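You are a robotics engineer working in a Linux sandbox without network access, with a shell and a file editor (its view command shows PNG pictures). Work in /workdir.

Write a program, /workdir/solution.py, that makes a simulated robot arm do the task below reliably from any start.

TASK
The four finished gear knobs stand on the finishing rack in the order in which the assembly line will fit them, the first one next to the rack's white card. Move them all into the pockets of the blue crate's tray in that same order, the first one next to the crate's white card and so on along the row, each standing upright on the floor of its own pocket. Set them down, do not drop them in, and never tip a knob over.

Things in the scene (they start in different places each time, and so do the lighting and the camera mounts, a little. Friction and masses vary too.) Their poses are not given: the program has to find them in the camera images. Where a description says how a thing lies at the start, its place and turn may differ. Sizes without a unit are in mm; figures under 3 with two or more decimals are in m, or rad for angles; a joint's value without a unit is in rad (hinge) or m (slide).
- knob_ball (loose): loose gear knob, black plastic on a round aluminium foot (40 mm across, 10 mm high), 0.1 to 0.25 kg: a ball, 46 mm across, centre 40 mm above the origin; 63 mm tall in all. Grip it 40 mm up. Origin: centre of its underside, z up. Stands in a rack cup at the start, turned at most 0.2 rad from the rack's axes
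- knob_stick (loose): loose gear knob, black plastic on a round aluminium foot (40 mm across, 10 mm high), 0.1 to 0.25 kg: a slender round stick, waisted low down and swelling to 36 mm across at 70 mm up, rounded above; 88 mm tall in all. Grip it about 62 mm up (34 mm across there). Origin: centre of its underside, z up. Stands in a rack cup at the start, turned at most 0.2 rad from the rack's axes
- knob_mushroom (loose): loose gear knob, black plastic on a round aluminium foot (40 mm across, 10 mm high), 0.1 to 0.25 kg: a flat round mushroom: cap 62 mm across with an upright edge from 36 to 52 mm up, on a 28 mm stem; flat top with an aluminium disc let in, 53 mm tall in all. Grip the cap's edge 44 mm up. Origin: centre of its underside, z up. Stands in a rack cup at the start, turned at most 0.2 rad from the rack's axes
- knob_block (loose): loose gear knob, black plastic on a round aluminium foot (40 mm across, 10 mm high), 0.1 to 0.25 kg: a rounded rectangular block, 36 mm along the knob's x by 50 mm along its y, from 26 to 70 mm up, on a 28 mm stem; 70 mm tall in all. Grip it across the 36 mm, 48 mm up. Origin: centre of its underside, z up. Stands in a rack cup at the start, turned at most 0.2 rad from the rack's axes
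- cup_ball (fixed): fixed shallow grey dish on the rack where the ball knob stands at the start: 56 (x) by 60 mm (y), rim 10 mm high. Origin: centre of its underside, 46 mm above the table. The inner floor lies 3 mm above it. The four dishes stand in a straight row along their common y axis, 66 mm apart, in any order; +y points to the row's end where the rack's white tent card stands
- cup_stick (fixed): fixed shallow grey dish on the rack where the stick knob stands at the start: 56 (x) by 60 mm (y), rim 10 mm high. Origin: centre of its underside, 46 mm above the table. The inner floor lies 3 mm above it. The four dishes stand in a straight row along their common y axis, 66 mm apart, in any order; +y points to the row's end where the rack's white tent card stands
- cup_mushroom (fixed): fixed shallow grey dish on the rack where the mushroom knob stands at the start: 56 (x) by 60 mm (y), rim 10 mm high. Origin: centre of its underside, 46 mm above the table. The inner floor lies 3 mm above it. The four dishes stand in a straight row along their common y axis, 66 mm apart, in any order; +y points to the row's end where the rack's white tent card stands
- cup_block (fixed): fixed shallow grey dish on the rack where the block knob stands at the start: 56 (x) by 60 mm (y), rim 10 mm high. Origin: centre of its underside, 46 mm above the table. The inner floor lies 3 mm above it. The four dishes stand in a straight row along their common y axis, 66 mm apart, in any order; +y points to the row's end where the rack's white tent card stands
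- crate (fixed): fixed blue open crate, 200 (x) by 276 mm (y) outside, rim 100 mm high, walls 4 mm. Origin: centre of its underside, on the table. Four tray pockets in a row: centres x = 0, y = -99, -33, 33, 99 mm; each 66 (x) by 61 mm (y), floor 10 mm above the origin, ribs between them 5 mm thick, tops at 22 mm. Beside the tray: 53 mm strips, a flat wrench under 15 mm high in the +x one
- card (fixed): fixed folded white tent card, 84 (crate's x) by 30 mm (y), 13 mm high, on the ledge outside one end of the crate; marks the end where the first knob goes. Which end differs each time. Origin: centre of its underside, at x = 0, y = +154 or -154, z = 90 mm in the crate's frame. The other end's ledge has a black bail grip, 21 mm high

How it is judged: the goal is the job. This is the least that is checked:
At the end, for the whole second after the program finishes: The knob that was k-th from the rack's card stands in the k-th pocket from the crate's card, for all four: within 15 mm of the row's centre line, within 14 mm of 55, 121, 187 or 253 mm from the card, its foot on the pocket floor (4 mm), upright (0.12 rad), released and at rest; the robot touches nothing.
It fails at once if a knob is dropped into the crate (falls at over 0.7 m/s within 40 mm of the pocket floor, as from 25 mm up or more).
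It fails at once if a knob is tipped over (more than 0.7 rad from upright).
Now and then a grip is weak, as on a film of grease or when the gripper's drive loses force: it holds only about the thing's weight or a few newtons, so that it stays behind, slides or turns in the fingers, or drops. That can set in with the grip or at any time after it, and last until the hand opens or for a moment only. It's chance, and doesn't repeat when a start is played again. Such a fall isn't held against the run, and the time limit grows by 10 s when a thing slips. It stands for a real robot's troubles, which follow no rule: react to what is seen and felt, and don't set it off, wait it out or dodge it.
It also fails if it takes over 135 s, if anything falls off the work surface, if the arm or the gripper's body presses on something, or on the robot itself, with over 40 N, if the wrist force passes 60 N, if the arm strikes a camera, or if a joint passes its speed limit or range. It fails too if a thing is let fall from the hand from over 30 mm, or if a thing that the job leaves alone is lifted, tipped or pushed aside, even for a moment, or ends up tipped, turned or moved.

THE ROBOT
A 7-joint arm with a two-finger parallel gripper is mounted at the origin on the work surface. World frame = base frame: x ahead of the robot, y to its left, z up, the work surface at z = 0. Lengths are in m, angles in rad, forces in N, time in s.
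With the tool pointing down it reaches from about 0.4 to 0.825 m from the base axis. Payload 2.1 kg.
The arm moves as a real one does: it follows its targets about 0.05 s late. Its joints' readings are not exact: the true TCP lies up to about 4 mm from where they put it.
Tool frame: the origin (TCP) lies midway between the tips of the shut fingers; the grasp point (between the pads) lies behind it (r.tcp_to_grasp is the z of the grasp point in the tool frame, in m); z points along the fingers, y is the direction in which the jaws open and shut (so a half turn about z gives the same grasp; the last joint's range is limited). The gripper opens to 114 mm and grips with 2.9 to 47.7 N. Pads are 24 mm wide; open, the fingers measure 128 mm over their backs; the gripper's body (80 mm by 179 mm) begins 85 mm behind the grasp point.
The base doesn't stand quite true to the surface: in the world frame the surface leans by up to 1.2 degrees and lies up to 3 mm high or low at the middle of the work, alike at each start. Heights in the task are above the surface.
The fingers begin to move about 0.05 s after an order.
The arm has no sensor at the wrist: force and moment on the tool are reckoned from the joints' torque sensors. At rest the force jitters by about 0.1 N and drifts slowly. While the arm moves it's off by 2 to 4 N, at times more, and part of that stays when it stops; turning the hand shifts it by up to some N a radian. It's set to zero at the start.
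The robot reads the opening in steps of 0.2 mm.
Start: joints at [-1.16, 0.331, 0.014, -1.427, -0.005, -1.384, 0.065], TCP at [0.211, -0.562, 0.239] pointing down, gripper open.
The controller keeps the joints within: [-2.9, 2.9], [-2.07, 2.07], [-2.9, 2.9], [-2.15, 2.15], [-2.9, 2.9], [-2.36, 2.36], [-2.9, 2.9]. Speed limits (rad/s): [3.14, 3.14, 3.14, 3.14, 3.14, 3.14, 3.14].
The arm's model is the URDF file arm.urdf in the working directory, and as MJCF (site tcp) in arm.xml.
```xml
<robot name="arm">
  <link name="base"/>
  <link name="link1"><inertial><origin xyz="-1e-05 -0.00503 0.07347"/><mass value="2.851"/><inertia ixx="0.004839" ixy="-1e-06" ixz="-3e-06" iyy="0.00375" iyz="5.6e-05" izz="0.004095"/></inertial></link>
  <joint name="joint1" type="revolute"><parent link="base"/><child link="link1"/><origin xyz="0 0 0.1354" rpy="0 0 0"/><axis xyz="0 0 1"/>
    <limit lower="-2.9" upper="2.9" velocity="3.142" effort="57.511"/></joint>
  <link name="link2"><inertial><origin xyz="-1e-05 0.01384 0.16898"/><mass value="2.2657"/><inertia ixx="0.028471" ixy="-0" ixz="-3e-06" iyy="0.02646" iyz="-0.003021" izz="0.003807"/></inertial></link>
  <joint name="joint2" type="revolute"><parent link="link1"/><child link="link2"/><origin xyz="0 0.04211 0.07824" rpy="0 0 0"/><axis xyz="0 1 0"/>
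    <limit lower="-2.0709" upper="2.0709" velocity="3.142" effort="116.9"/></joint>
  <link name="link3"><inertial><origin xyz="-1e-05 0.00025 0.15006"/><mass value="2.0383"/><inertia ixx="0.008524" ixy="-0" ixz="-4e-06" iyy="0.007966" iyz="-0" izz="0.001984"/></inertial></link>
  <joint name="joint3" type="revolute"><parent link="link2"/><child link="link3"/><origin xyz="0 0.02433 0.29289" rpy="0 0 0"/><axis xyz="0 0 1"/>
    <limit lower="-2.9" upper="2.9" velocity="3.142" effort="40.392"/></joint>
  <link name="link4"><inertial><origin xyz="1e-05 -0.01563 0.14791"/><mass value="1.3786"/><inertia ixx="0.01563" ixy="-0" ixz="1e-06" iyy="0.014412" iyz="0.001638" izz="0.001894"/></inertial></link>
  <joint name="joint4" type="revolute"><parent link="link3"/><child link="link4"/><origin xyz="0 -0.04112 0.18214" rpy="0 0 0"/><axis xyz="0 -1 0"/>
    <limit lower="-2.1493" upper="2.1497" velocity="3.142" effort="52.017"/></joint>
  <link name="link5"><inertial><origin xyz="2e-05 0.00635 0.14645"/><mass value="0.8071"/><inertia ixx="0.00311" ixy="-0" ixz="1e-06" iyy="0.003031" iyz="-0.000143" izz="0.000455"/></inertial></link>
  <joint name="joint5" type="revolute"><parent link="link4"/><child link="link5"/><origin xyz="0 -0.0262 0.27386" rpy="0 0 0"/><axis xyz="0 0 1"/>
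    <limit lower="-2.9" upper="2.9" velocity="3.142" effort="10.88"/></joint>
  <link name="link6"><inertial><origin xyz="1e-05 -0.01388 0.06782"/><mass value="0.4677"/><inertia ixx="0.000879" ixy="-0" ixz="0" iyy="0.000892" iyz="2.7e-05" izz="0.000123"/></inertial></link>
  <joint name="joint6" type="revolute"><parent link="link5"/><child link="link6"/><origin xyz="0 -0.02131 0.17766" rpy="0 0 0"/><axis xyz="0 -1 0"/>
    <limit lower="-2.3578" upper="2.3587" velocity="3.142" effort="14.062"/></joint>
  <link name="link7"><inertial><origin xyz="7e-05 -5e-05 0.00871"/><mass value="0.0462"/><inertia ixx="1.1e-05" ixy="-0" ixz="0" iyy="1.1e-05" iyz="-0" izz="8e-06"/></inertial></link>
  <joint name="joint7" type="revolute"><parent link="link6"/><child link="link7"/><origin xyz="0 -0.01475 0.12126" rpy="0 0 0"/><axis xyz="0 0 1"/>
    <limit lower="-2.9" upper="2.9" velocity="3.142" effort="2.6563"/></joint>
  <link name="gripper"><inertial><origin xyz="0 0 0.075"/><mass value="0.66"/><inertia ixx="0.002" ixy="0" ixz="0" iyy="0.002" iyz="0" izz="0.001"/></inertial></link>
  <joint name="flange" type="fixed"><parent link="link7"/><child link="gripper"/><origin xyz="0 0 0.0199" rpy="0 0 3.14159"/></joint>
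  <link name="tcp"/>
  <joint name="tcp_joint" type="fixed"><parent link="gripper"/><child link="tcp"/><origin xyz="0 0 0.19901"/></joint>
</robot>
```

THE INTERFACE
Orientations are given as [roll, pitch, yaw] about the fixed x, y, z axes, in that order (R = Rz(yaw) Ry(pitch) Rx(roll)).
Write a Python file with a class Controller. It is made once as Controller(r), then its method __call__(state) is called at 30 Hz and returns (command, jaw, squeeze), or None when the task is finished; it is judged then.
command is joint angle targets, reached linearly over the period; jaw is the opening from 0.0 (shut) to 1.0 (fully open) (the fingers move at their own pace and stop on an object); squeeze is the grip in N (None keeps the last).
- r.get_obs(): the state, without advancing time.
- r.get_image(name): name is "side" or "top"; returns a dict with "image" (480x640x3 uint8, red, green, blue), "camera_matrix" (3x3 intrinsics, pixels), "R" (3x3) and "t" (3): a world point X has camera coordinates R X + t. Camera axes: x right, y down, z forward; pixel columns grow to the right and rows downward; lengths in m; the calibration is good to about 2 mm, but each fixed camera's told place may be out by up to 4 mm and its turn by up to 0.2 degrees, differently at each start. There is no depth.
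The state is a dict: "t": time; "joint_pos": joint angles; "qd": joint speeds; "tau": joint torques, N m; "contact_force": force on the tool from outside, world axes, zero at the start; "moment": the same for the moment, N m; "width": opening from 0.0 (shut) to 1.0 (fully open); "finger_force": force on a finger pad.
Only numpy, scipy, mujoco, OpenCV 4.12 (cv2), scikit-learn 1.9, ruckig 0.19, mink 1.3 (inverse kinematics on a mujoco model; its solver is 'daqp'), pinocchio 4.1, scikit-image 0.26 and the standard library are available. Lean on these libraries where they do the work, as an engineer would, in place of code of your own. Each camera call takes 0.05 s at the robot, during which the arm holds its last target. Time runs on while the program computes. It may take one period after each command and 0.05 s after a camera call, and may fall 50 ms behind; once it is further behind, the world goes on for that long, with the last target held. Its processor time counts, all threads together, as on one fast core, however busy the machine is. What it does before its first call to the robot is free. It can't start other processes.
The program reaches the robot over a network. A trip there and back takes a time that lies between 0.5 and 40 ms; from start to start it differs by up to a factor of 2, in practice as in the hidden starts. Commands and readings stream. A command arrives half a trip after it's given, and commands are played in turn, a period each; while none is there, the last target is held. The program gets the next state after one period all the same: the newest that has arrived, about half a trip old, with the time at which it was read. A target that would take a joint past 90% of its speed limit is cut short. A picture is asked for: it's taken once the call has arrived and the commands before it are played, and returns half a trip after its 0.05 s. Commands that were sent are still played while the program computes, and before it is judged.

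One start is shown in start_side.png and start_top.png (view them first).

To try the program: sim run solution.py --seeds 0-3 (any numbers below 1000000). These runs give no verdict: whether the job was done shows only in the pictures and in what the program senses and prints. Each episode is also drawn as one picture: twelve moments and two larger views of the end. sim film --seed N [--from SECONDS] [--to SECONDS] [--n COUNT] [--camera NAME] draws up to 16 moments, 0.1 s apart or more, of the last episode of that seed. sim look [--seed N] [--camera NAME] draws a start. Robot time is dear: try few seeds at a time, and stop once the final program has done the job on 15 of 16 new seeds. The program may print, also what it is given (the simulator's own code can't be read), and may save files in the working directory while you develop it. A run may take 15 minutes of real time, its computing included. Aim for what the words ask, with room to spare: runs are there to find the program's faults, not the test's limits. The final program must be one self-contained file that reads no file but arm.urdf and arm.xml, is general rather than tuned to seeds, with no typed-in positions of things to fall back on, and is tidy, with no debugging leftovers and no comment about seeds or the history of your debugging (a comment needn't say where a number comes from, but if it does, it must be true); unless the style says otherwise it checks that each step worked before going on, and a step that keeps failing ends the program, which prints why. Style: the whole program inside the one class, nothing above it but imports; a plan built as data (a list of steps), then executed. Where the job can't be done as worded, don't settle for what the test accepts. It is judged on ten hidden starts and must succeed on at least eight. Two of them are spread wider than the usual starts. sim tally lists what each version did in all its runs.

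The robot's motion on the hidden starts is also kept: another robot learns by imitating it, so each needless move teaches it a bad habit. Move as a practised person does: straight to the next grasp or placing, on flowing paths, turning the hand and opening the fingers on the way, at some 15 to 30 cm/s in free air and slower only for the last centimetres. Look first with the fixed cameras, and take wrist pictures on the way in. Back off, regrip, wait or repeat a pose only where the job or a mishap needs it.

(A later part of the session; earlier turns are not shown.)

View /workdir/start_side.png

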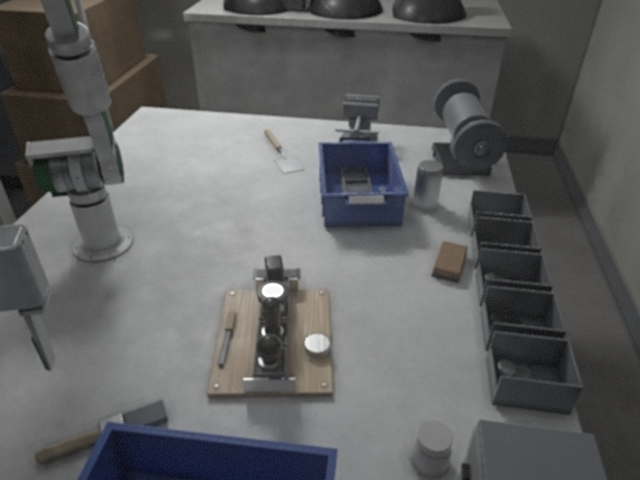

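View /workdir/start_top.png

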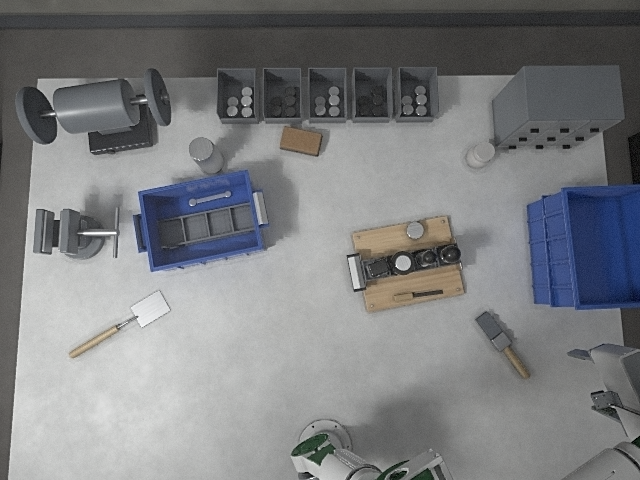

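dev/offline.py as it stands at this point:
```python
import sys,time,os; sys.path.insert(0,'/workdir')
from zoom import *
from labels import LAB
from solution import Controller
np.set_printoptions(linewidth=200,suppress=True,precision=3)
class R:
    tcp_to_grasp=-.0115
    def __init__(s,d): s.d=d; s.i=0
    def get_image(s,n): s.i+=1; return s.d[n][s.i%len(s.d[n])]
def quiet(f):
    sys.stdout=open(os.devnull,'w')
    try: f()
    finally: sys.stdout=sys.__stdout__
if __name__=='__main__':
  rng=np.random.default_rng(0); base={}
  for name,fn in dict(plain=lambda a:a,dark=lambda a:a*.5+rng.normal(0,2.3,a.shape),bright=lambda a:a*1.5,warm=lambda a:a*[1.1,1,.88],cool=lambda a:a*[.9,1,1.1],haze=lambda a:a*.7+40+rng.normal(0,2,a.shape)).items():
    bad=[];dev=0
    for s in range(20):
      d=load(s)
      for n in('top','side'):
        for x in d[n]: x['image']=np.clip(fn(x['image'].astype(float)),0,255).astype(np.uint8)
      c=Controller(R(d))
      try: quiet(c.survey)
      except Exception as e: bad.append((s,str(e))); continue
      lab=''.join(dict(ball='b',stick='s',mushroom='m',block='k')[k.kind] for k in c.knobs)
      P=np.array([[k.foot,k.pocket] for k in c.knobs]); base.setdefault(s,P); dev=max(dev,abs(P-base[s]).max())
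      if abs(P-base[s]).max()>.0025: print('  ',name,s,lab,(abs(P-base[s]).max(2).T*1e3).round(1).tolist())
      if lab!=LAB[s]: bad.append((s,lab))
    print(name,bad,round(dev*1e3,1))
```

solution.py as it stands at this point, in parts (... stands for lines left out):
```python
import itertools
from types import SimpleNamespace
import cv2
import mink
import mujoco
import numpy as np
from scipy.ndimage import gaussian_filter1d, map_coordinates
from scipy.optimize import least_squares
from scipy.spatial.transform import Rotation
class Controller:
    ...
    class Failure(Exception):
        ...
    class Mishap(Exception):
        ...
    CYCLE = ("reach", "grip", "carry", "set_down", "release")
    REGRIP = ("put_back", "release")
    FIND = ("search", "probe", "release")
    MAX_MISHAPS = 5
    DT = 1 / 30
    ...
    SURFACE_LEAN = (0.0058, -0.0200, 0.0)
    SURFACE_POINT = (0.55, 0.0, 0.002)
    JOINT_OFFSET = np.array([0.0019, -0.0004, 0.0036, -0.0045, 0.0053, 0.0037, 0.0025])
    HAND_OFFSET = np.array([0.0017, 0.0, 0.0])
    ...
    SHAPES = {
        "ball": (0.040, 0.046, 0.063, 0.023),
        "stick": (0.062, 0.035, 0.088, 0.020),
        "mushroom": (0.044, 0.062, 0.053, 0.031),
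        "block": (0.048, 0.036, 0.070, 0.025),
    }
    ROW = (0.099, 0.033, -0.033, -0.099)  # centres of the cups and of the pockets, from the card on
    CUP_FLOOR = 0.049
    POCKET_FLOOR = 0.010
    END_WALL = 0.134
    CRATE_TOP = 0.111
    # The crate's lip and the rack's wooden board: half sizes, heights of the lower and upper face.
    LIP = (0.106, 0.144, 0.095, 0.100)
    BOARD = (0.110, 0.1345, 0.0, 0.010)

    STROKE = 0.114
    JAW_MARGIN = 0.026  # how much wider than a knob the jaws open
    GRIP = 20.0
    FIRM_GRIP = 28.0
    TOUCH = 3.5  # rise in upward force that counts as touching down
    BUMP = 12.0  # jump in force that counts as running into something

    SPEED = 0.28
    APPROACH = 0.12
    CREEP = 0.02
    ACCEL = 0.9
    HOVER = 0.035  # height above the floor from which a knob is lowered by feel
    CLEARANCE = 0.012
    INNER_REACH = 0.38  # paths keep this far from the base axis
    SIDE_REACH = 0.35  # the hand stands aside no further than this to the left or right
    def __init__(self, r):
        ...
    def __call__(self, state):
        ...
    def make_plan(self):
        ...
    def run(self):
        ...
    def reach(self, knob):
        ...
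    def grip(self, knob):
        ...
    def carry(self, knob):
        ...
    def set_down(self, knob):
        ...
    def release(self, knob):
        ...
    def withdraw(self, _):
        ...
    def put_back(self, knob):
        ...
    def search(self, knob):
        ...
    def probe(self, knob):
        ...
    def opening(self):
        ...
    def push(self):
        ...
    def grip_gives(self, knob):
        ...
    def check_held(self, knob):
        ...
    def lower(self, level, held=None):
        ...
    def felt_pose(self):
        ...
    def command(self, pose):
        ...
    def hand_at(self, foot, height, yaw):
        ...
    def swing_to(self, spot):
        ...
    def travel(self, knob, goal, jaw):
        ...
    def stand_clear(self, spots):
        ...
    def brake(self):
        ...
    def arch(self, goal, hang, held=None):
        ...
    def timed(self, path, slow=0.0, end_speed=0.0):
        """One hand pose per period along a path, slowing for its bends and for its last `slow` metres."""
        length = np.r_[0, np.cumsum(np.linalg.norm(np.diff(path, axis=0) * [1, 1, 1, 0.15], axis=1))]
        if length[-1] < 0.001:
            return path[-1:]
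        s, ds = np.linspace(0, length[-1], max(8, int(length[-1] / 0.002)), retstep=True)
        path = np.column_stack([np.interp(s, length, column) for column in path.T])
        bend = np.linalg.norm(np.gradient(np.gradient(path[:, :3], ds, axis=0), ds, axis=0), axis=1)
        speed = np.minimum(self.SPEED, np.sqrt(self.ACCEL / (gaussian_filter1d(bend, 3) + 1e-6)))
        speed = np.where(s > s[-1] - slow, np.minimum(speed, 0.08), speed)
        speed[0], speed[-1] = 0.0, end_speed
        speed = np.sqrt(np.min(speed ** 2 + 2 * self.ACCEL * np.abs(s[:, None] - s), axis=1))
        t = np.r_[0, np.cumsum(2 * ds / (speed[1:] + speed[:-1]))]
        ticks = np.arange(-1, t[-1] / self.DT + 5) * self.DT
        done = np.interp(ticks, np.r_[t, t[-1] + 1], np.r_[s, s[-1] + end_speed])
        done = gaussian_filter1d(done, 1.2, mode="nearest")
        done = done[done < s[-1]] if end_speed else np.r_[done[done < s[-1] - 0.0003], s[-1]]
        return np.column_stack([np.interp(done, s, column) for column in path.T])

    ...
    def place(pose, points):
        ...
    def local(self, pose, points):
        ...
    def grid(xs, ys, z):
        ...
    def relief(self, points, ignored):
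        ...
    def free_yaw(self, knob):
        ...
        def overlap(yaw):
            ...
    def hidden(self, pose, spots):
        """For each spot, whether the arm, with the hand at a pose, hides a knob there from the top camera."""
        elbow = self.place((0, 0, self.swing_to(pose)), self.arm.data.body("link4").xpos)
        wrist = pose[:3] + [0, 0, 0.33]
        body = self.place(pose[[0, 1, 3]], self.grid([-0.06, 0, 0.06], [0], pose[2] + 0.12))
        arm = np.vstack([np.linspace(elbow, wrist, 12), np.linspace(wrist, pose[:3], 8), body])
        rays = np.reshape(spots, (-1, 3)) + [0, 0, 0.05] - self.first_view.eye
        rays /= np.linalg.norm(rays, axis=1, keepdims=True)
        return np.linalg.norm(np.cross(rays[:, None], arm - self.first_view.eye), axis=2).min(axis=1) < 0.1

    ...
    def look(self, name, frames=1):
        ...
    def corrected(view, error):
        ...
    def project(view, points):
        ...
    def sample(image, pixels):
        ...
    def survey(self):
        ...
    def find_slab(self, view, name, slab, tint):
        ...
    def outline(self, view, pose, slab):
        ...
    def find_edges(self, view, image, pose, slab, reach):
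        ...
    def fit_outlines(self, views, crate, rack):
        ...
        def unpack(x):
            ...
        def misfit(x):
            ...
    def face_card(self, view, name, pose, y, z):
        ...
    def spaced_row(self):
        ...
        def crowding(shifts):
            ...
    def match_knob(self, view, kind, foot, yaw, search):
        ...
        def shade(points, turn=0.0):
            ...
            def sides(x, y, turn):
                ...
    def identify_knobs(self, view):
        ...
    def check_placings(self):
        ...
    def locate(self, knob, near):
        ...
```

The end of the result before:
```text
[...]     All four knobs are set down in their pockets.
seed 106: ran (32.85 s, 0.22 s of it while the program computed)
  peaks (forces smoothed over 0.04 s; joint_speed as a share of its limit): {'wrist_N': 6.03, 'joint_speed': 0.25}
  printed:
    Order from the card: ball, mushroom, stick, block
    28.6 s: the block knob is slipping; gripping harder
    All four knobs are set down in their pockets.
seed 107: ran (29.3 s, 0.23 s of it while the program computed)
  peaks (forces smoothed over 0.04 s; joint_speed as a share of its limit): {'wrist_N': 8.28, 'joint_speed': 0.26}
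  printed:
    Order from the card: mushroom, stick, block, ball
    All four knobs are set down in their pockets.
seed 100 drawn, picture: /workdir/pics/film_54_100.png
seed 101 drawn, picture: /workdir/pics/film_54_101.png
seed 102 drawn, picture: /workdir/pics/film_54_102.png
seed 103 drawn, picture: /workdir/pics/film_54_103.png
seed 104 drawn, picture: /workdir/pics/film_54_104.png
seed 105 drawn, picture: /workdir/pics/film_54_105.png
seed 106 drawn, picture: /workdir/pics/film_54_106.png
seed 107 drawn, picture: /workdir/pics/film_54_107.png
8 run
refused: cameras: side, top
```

```bash
cd /workdir; sim film --seed 100 --from 27.5 --to 27.6 --n 1 --camera top; python3 -c "
import cv2,glob
for f in glob.glob('pics/part*'): print(f,cv2.imread(f).shape)"
python3 - <<'E'
import cv2,numpy as np
T=[cv2.imread(f'/workdir/pics/film_54_{s}.png')[675:] for s in range(100,108)]
T=[np.hstack([t[110:330,90:510],t[70:290,760:1040]]) for t in T]
for s,t in zip(range(100,108),T): cv2.putText(t,str(s),(3,15),0,.5,(0,255,255),1)
o=np.vstack([np.hstack(T[i:i+2]) for i in range(0,8,2)]); o=cv2.resize(o,None,fx=1.42,fy=1.42,interpolation=cv2.INTER_CUBIC)
cv2.imwrite('/workdir/pics/z.png',(255*(o/255)**.7).astype(np.uint8))
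E
```

View /workdir/pics/z.png

```text
picture: /workdir/pics/part_1_100.png
pics/part_0_2.png (675, 1200, 3)
pics/part_1_100.png (450, 1200, 3)
```

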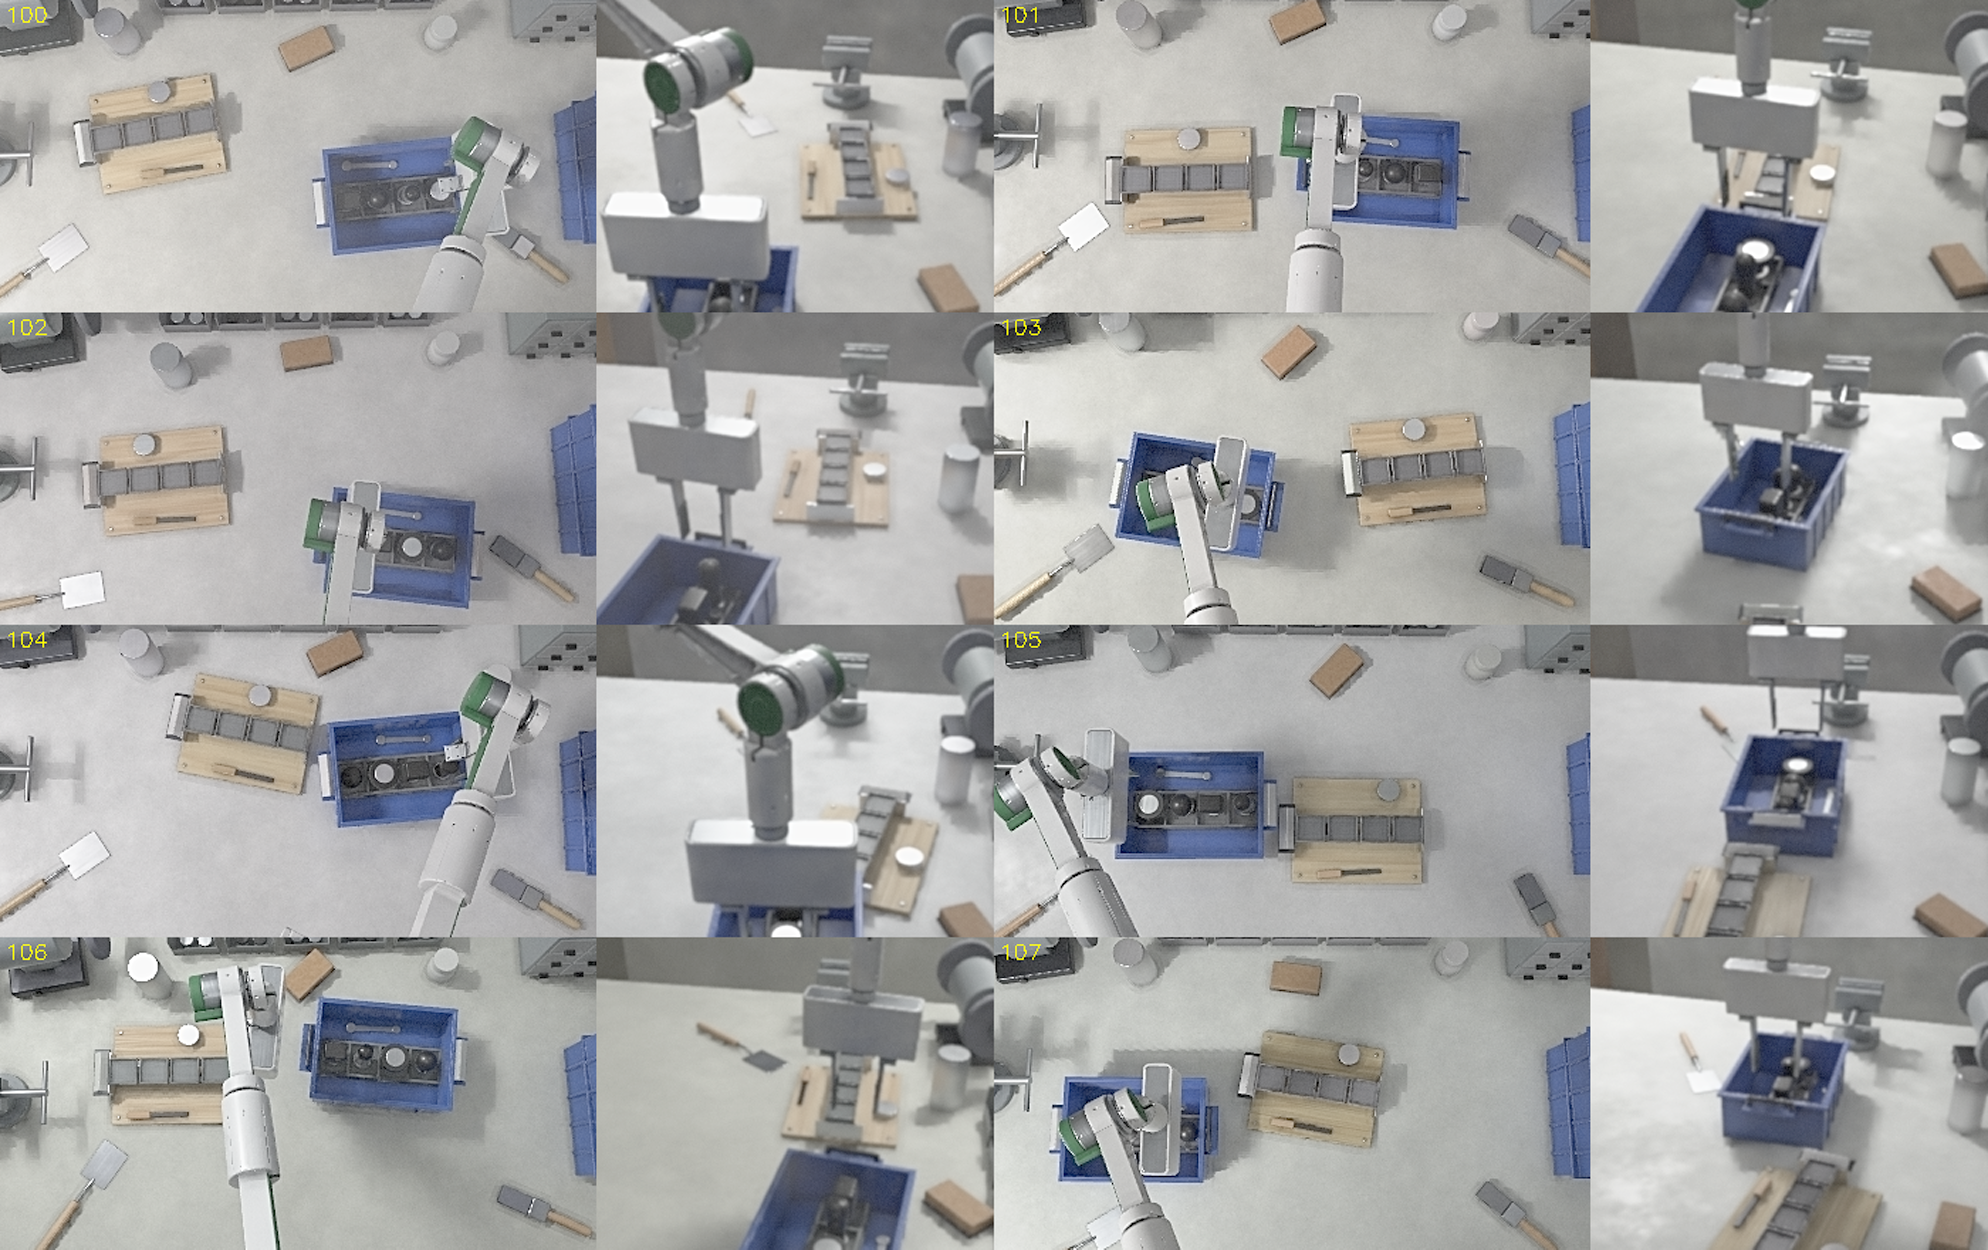

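```bash
cd /workdir; sim run solution.py --seeds 108-115 | tee /tmp/r2.txt | grep -v "printed\|picture"
```

```text
seed 108: ran (29.25 s, 0.14 s of it while the program computed)
  peaks (forces smoothed over 0.04 s; joint_speed as a share of its limit): {'wrist_N': 6.24, 'joint_speed': 0.25}
    Order from the card: mushroom, block, ball, stick
    24.7 s: the stick knob is slipping; gripping harder
    All four knobs are set down in their pockets.
seed 109: ran (30.37 s, 0.15 s of it while the program computed)
  peaks (forces smoothed over 0.04 s; joint_speed as a share of its limit): {'wrist_N': 4.95, 'joint_speed': 0.27}
    Order from the card: block, mushroom, stick, ball
    17.6 s: the stick knob is slipping
    All four knobs are set down in their pockets.
seed 110: ran (29.26 s, 0.15 s of it while the program computed)
  peaks (forces smoothed over 0.04 s; joint_speed as a share of its limit): {'wrist_N': 3.83, 'joint_speed': 0.28}
    Order from the card: ball, block, mushroom, stick
    22.5 s: the stick knob is slipping
    All four knobs are set down in their pockets.
seed 111: ran (31.61 s, 0.13 s of it while the program computed)
  peaks (forces smoothed over 0.04 s; joint_speed as a share of its limit): {'wrist_N': 6.47, 'joint_speed': 0.28}
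    Order from the card: ball, mushroom, stick, block
    All four knobs are set down in their pockets.
seed 112: ran (31.06 s, 0.25 s of it while the program computed)
  peaks (forces smoothed over 0.04 s; joint_speed as a share of its limit): {'wrist_N': 12.75, 'joint_speed': 0.55}
    Order from the card: mushroom, block, ball, stick
    17.2 s: the ball knob is slipping
    All four knobs are set down in their pockets.
seed 113: ran (27.18 s, 0.21 s of it while the program computed)
  peaks (forces smoothed over 0.04 s; joint_speed as a share of its limit): {'wrist_N': 6.67, 'joint_speed': 0.28}
    Order from the card: stick, ball, mushroom, block
    All four knobs are set down in their pockets.
seed 114: ran (30.95 s)
  peaks (forces smoothed over 0.04 s; joint_speed as a share of its limit): {'wrist_N': 6.1, 'joint_speed': 0.24}
    Order from the card: mushroom, ball, stick, block
    All four knobs are set down in their pockets.
seed 115: ran (29.72 s, 0.14 s of it while the program computed)
  peaks (forces smoothed over 0.04 s; joint_speed as a share of its limit): {'wrist_N': 5.36, 'joint_speed': 0.27}
    Order from the card: ball, mushroom, stick, block
    All four knobs are set down in their pockets.
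8 run
```

```bash
cd /workdir; cat > dev/ver.py <<'E'
import subprocess,re,cv2,numpy as np,glob,sys
D={100:33.04,101:33.94,102:33.83,103:32.05,104:28.07,105:28.61,106:32.85,107:29.3,108:29.25,109:30.37,110:29.26,111:31.61,112:31.06,113:27.18,114:30.95,115:29.72}
def film(s,a,b,n):
    o=subprocess.run(f'sim film --seed {s} --from {a} --to {b} --n {n} --camera top',shell=True,capture_output=True,text=True).stdout
    return cv2.imread(re.search(r'/workdir\S+png',o)[0])
rows=[]
for s,T in D.items():
    f=film(s,0.0,T-(6.6 if s==106 else 5.2),2); e=cv2.imread(glob.glob(f'pics/film_*_{s}.png')[-1])[675:,:600]
    r=np.hstack([f[135:305,110:500],f[135:305,710:1100],e[135:305,110:500]]); cv2.putText(r,str(s),(3,15),0,.5,(0,255,255),1); rows.append(r)
for k in range(3):
    o=cv2.resize(np.vstack(rows[k*6:k*6+6]),None,fx=1.7,fy=1.7,interpolation=cv2.INTER_CUBIC); cv2.imwrite(f'pics/v{k}.png',(255*np.clip(o/220,0,1)**.7).astype(np.uint8))
E
python3 dev/ver.py
```

View /workdir/pics/v0.png

View /workdir/pics/v1.png

View /workdir/pics/v2.png

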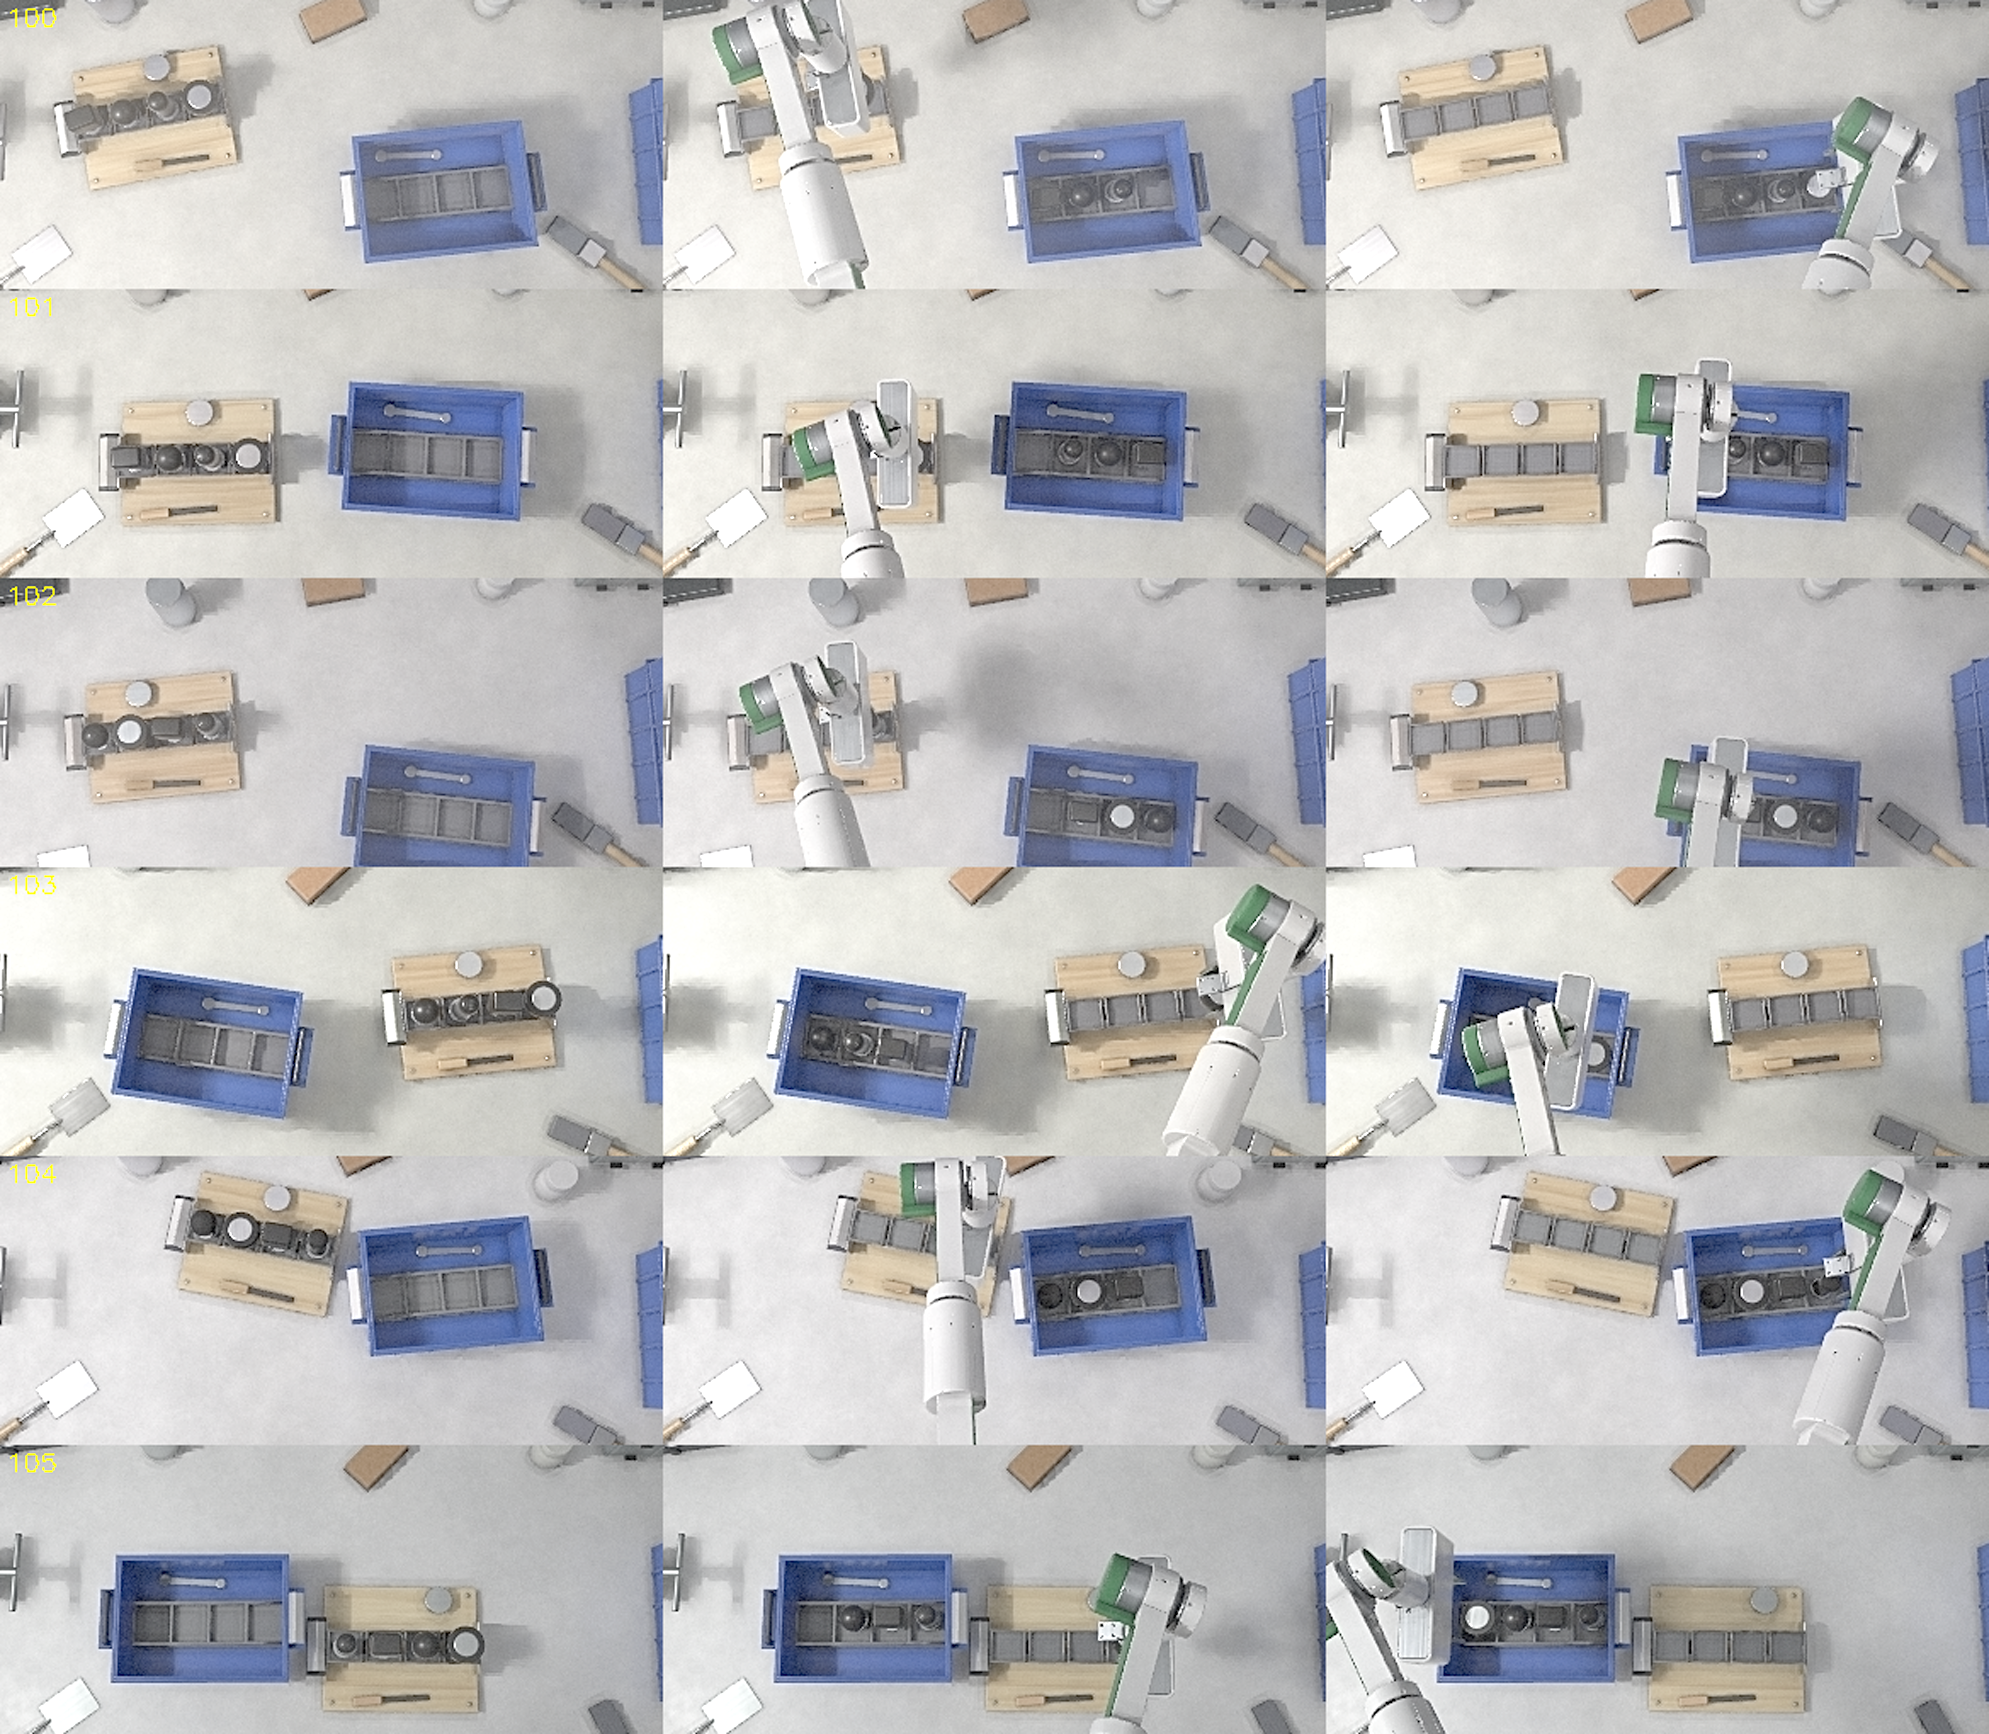

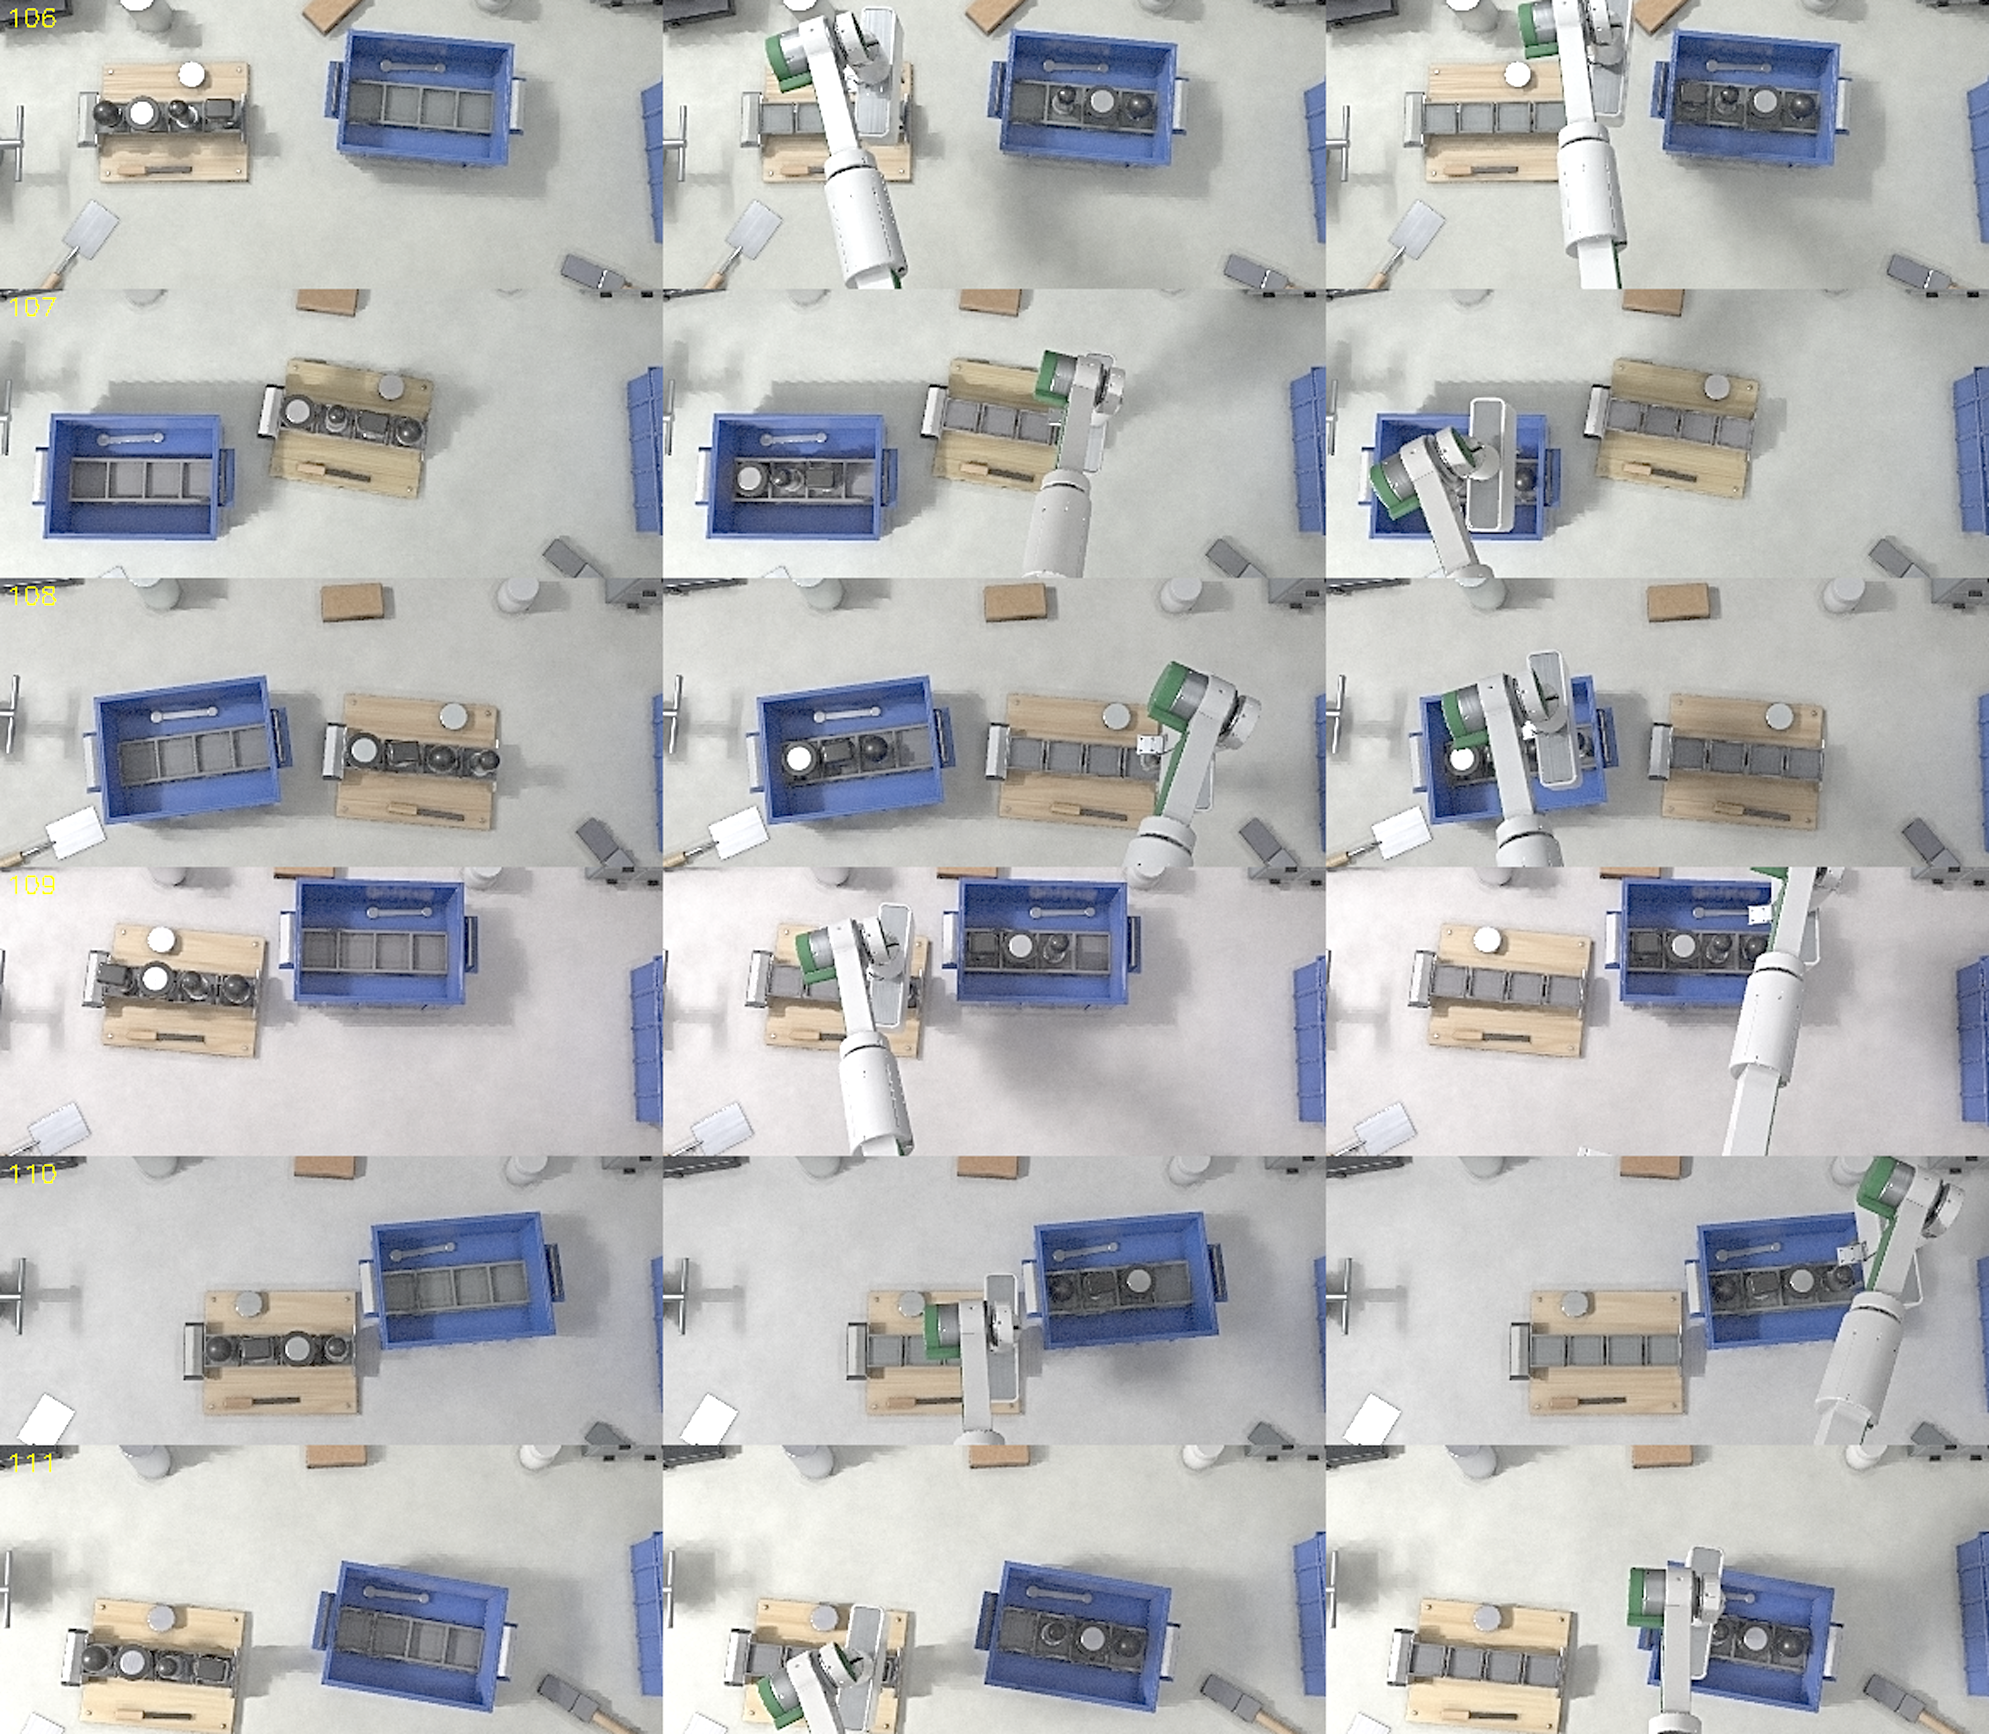

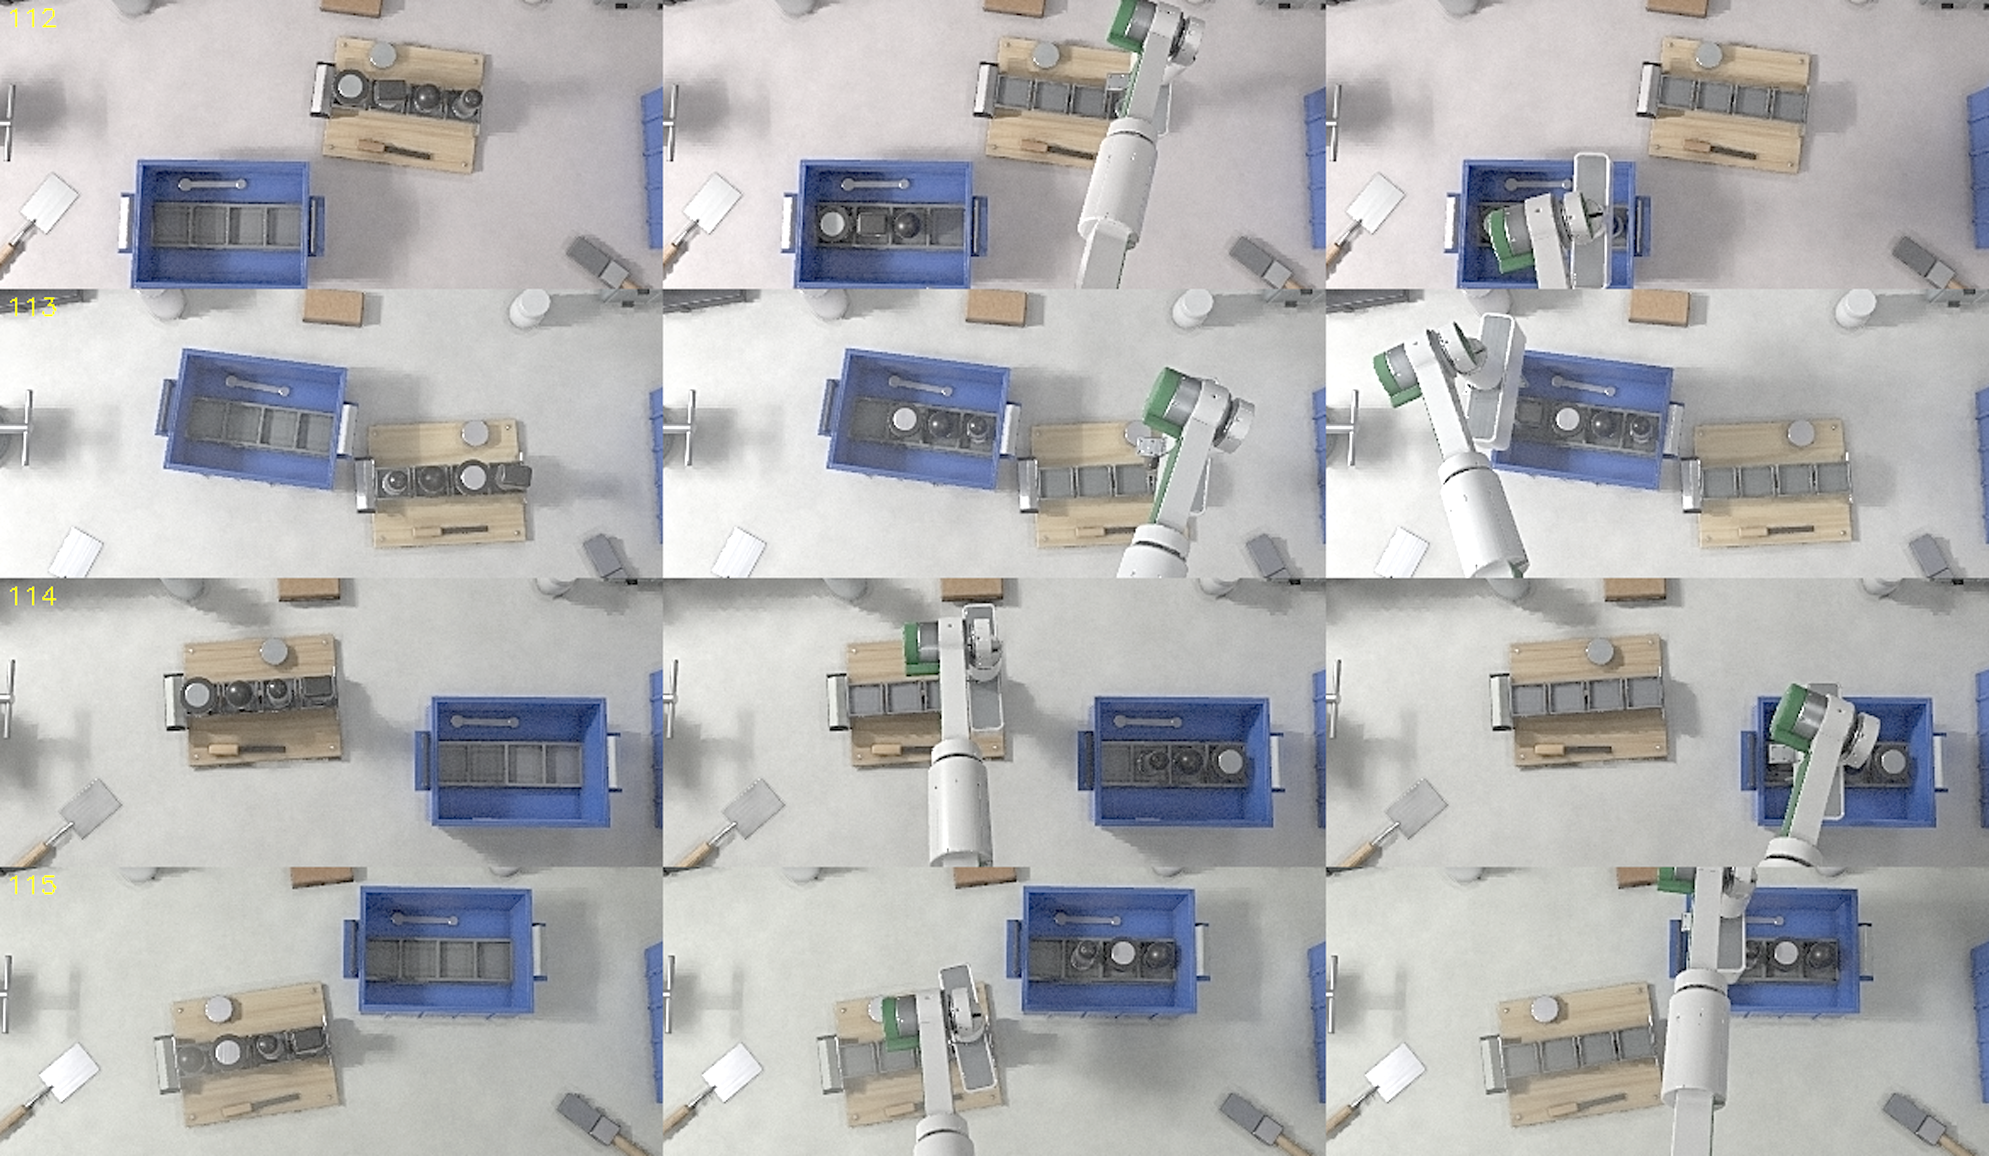

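```bash
cd /workdir; cat > dev/inner.py <<'E'
from offline import *
import mink
from types import SimpleNamespace as NS
def trial(x,y,ew,oc,rng):
    c=Controller(R(None)); m=c.arm.model; m.jnt_range[:]*=rng/.985; c.limits=[mink.ConfigurationLimit(m)]
    c.elbow_task=mink.PostureTask(m,[0,0,ew,0,.005,0,0]); c.elbow_task.set_target(np.zeros(7)); c.tcp_task.set_orientation_cost(oc)
    q=np.array([-1.1581,.3306,.0176,-1.4315,.0003,-1.3803,.0675]); c.state=dict(joint_pos=q); c.arm.update(q-c.JOINT_OFFSET); c.hand=c.felt_pose(); c.knobs=[]
    for p in c.timed(c.arch(c.hand_at([.6,-.2,.049],.04,0),.0115)): c.command(p)
    Q=[];E=[]
    for p in c.timed(c.arch(c.hand_at([x,y,.01],.04,0),.04),slow=.03): Q.append(c.command(p)[0]); E.append(c.tcp_task.compute_error(c.arm))
    Q=np.array(Q); c.state=dict(joint_pos=Q[-1])
    return 'spd %.2f j3 %.2f err %.1f tilt %.3f'%(abs(np.diff(Q,axis=0)).max()*30/3.14,Q[-1,2],np.linalg.norm(c.felt_pose()[:3]-p[:3])*1e3,np.linalg.norm(E[-1][3:]))
for cfg in((.005,.3,.985),(.1,.3,.992),(.1,.1,.992)):
    print(cfg)
    for x in(.42,.41,.4,.39,.38,.36):
        try: print('  ',x,trial(x,.05,*cfg))
        except Exception as e: print('  ',x,e)
E
python3 dev/inner.py
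python3 - <<'E'
import sys; sys.path.insert(0,'/workdir/dev')
from offline import *
r=[]
for s in range(20):
    c=Controller(R(load(s))); quiet(c.survey); r.append(min(np.linalg.norm(k.pocket[:2]) for k in c.knobs))
for s in range(20,36): r.append(min(np.linalg.norm(k.pocket[:2]) for k in pickle.load(open(f'/workdir/data/L{s}.pkl','rb'))['knobs']))
print(np.sort(r))
E
```

```text
(0.005, 0.3, 0.985)
   0.42 spd 0.22 j3 -0.12 err 0.1 tilt 0.000
   0.41 spd 0.34 j3 -0.26 err 0.1 tilt 0.000
   0.4 spd 0.58 j3 -0.41 err 0.2 tilt 0.001
   0.39 spd 0.73 j3 -0.57 err 0.3 tilt 0.001
   0.38 spd 0.83 j3 -0.74 err 0.4 tilt 0.001
   0.36 spd 0.92 j3 -1.08 err 0.9 tilt 0.003
(0.1, 0.3, 0.992)
   0.42 spd 0.22 j3 -0.00 err 0.7 tilt 0.002
   0.41 spd 0.22 j3 -0.02 err 4.5 tilt 0.015
   0.4 spd 0.22 j3 -0.05 err 8.3 tilt 0.028
   0.39 spd 0.23 j3 -0.07 err 12.1 tilt 0.041
   0.38 the arm cannot reach [0.38  0.05  0.052]
   0.36 the arm cannot reach [0.36  0.05  0.094]
(0.1, 0.1, 0.992)
   0.42 spd 0.22 j3 0.00 err 0.2 tilt 0.005
   0.41 spd 0.22 j3 -0.00 err 1.3 tilt 0.030
   0.4 spd 0.22 j3 -0.01 err 2.4 tilt 0.056
   0.39 spd 0.23 j3 -0.01 err 3.5 tilt 0.081
   0.38 spd 0.22 j3 -0.02 err 4.6 tilt 0.107
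   0.36 spd 0.23 j3 -0.03 err 7.0 tilt 0.160
[0.446 0.453 0.453 0.464 0.473 0.478 0.478 0.48  0.485 0.495 0.496 0.502 0.515 0.518 0.526 0.532 0.532 0.535 0.543 0.543 0.544 0.548 0.551 0.556 0.56  0.565 0.567 0.579 0.585 0.587 0.592 0.608 0.609
 0.621 0.644 0.646]
```

```bash
cd /workdir; python3 - <<'E'
s=open('solution.py').read()
s=s.replace('''        speed = np.where(s > s[-1] - slow,''','''        # With the wrist this near the shoulder the elbow is fully bent, and needs time to swing aside.
        stretch = np.linalg.norm(path[:, :3] + [0, 0, self.WRIST - self.SHOULDER], axis=1)
        speed = np.minimum(speed, np.interp(stretch, [0.465, 0.48], [self.APPROACH, self.SPEED]))
        speed = np.where(s > s[-1] - slow,''')
s=s.replace("wrist = pose[:3] + [0, 0, 0.33]","wrist = pose[:3] + [0, 0, self.WRIST]")
s=s.replace("    STROKE = 0.114\n","    SHOULDER = 0.214  # height of the shoulder joint\n    WRIST = 0.329  # height of the wrist joint over the grasp point\n    STROKE = 0.114\n")
open('solution.py','w').write(s)
E
sed -i 's/for cfg in.*/for cfg in((.005,.3,.985),):/' dev/inner.py; python3 dev/inner.py; sim run solution.py --seeds 112 | grep -v "printed\|picture"
```

```text
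(0.005, 0.3, 0.985)
   0.42 spd 0.22 j3 -0.12 err 0.1 tilt 0.000
   0.41 spd 0.26 j3 -0.26 err 0.1 tilt 0.000
   0.4 spd 0.31 j3 -0.41 err 0.2 tilt 0.001
   0.39 spd 0.34 j3 -0.57 err 0.3 tilt 0.001
   0.38 spd 0.39 j3 -0.74 err 0.4 tilt 0.001
   0.36 spd 0.57 j3 -1.08 err 0.9 tilt 0.003
seed 112: ran (33.72 s, 0.12 s of it while the program computed)
  peaks (forces smoothed over 0.04 s; joint_speed as a share of its limit): {'wrist_N': 12.51, 'joint_speed': 0.3}
    Order from the card: mushroom, block, ball, stick
    4.0 s: the mushroom knob is slipping
    12.5 s: the block knob is slipping
    All four knobs are set down in their pockets.
1 run
```

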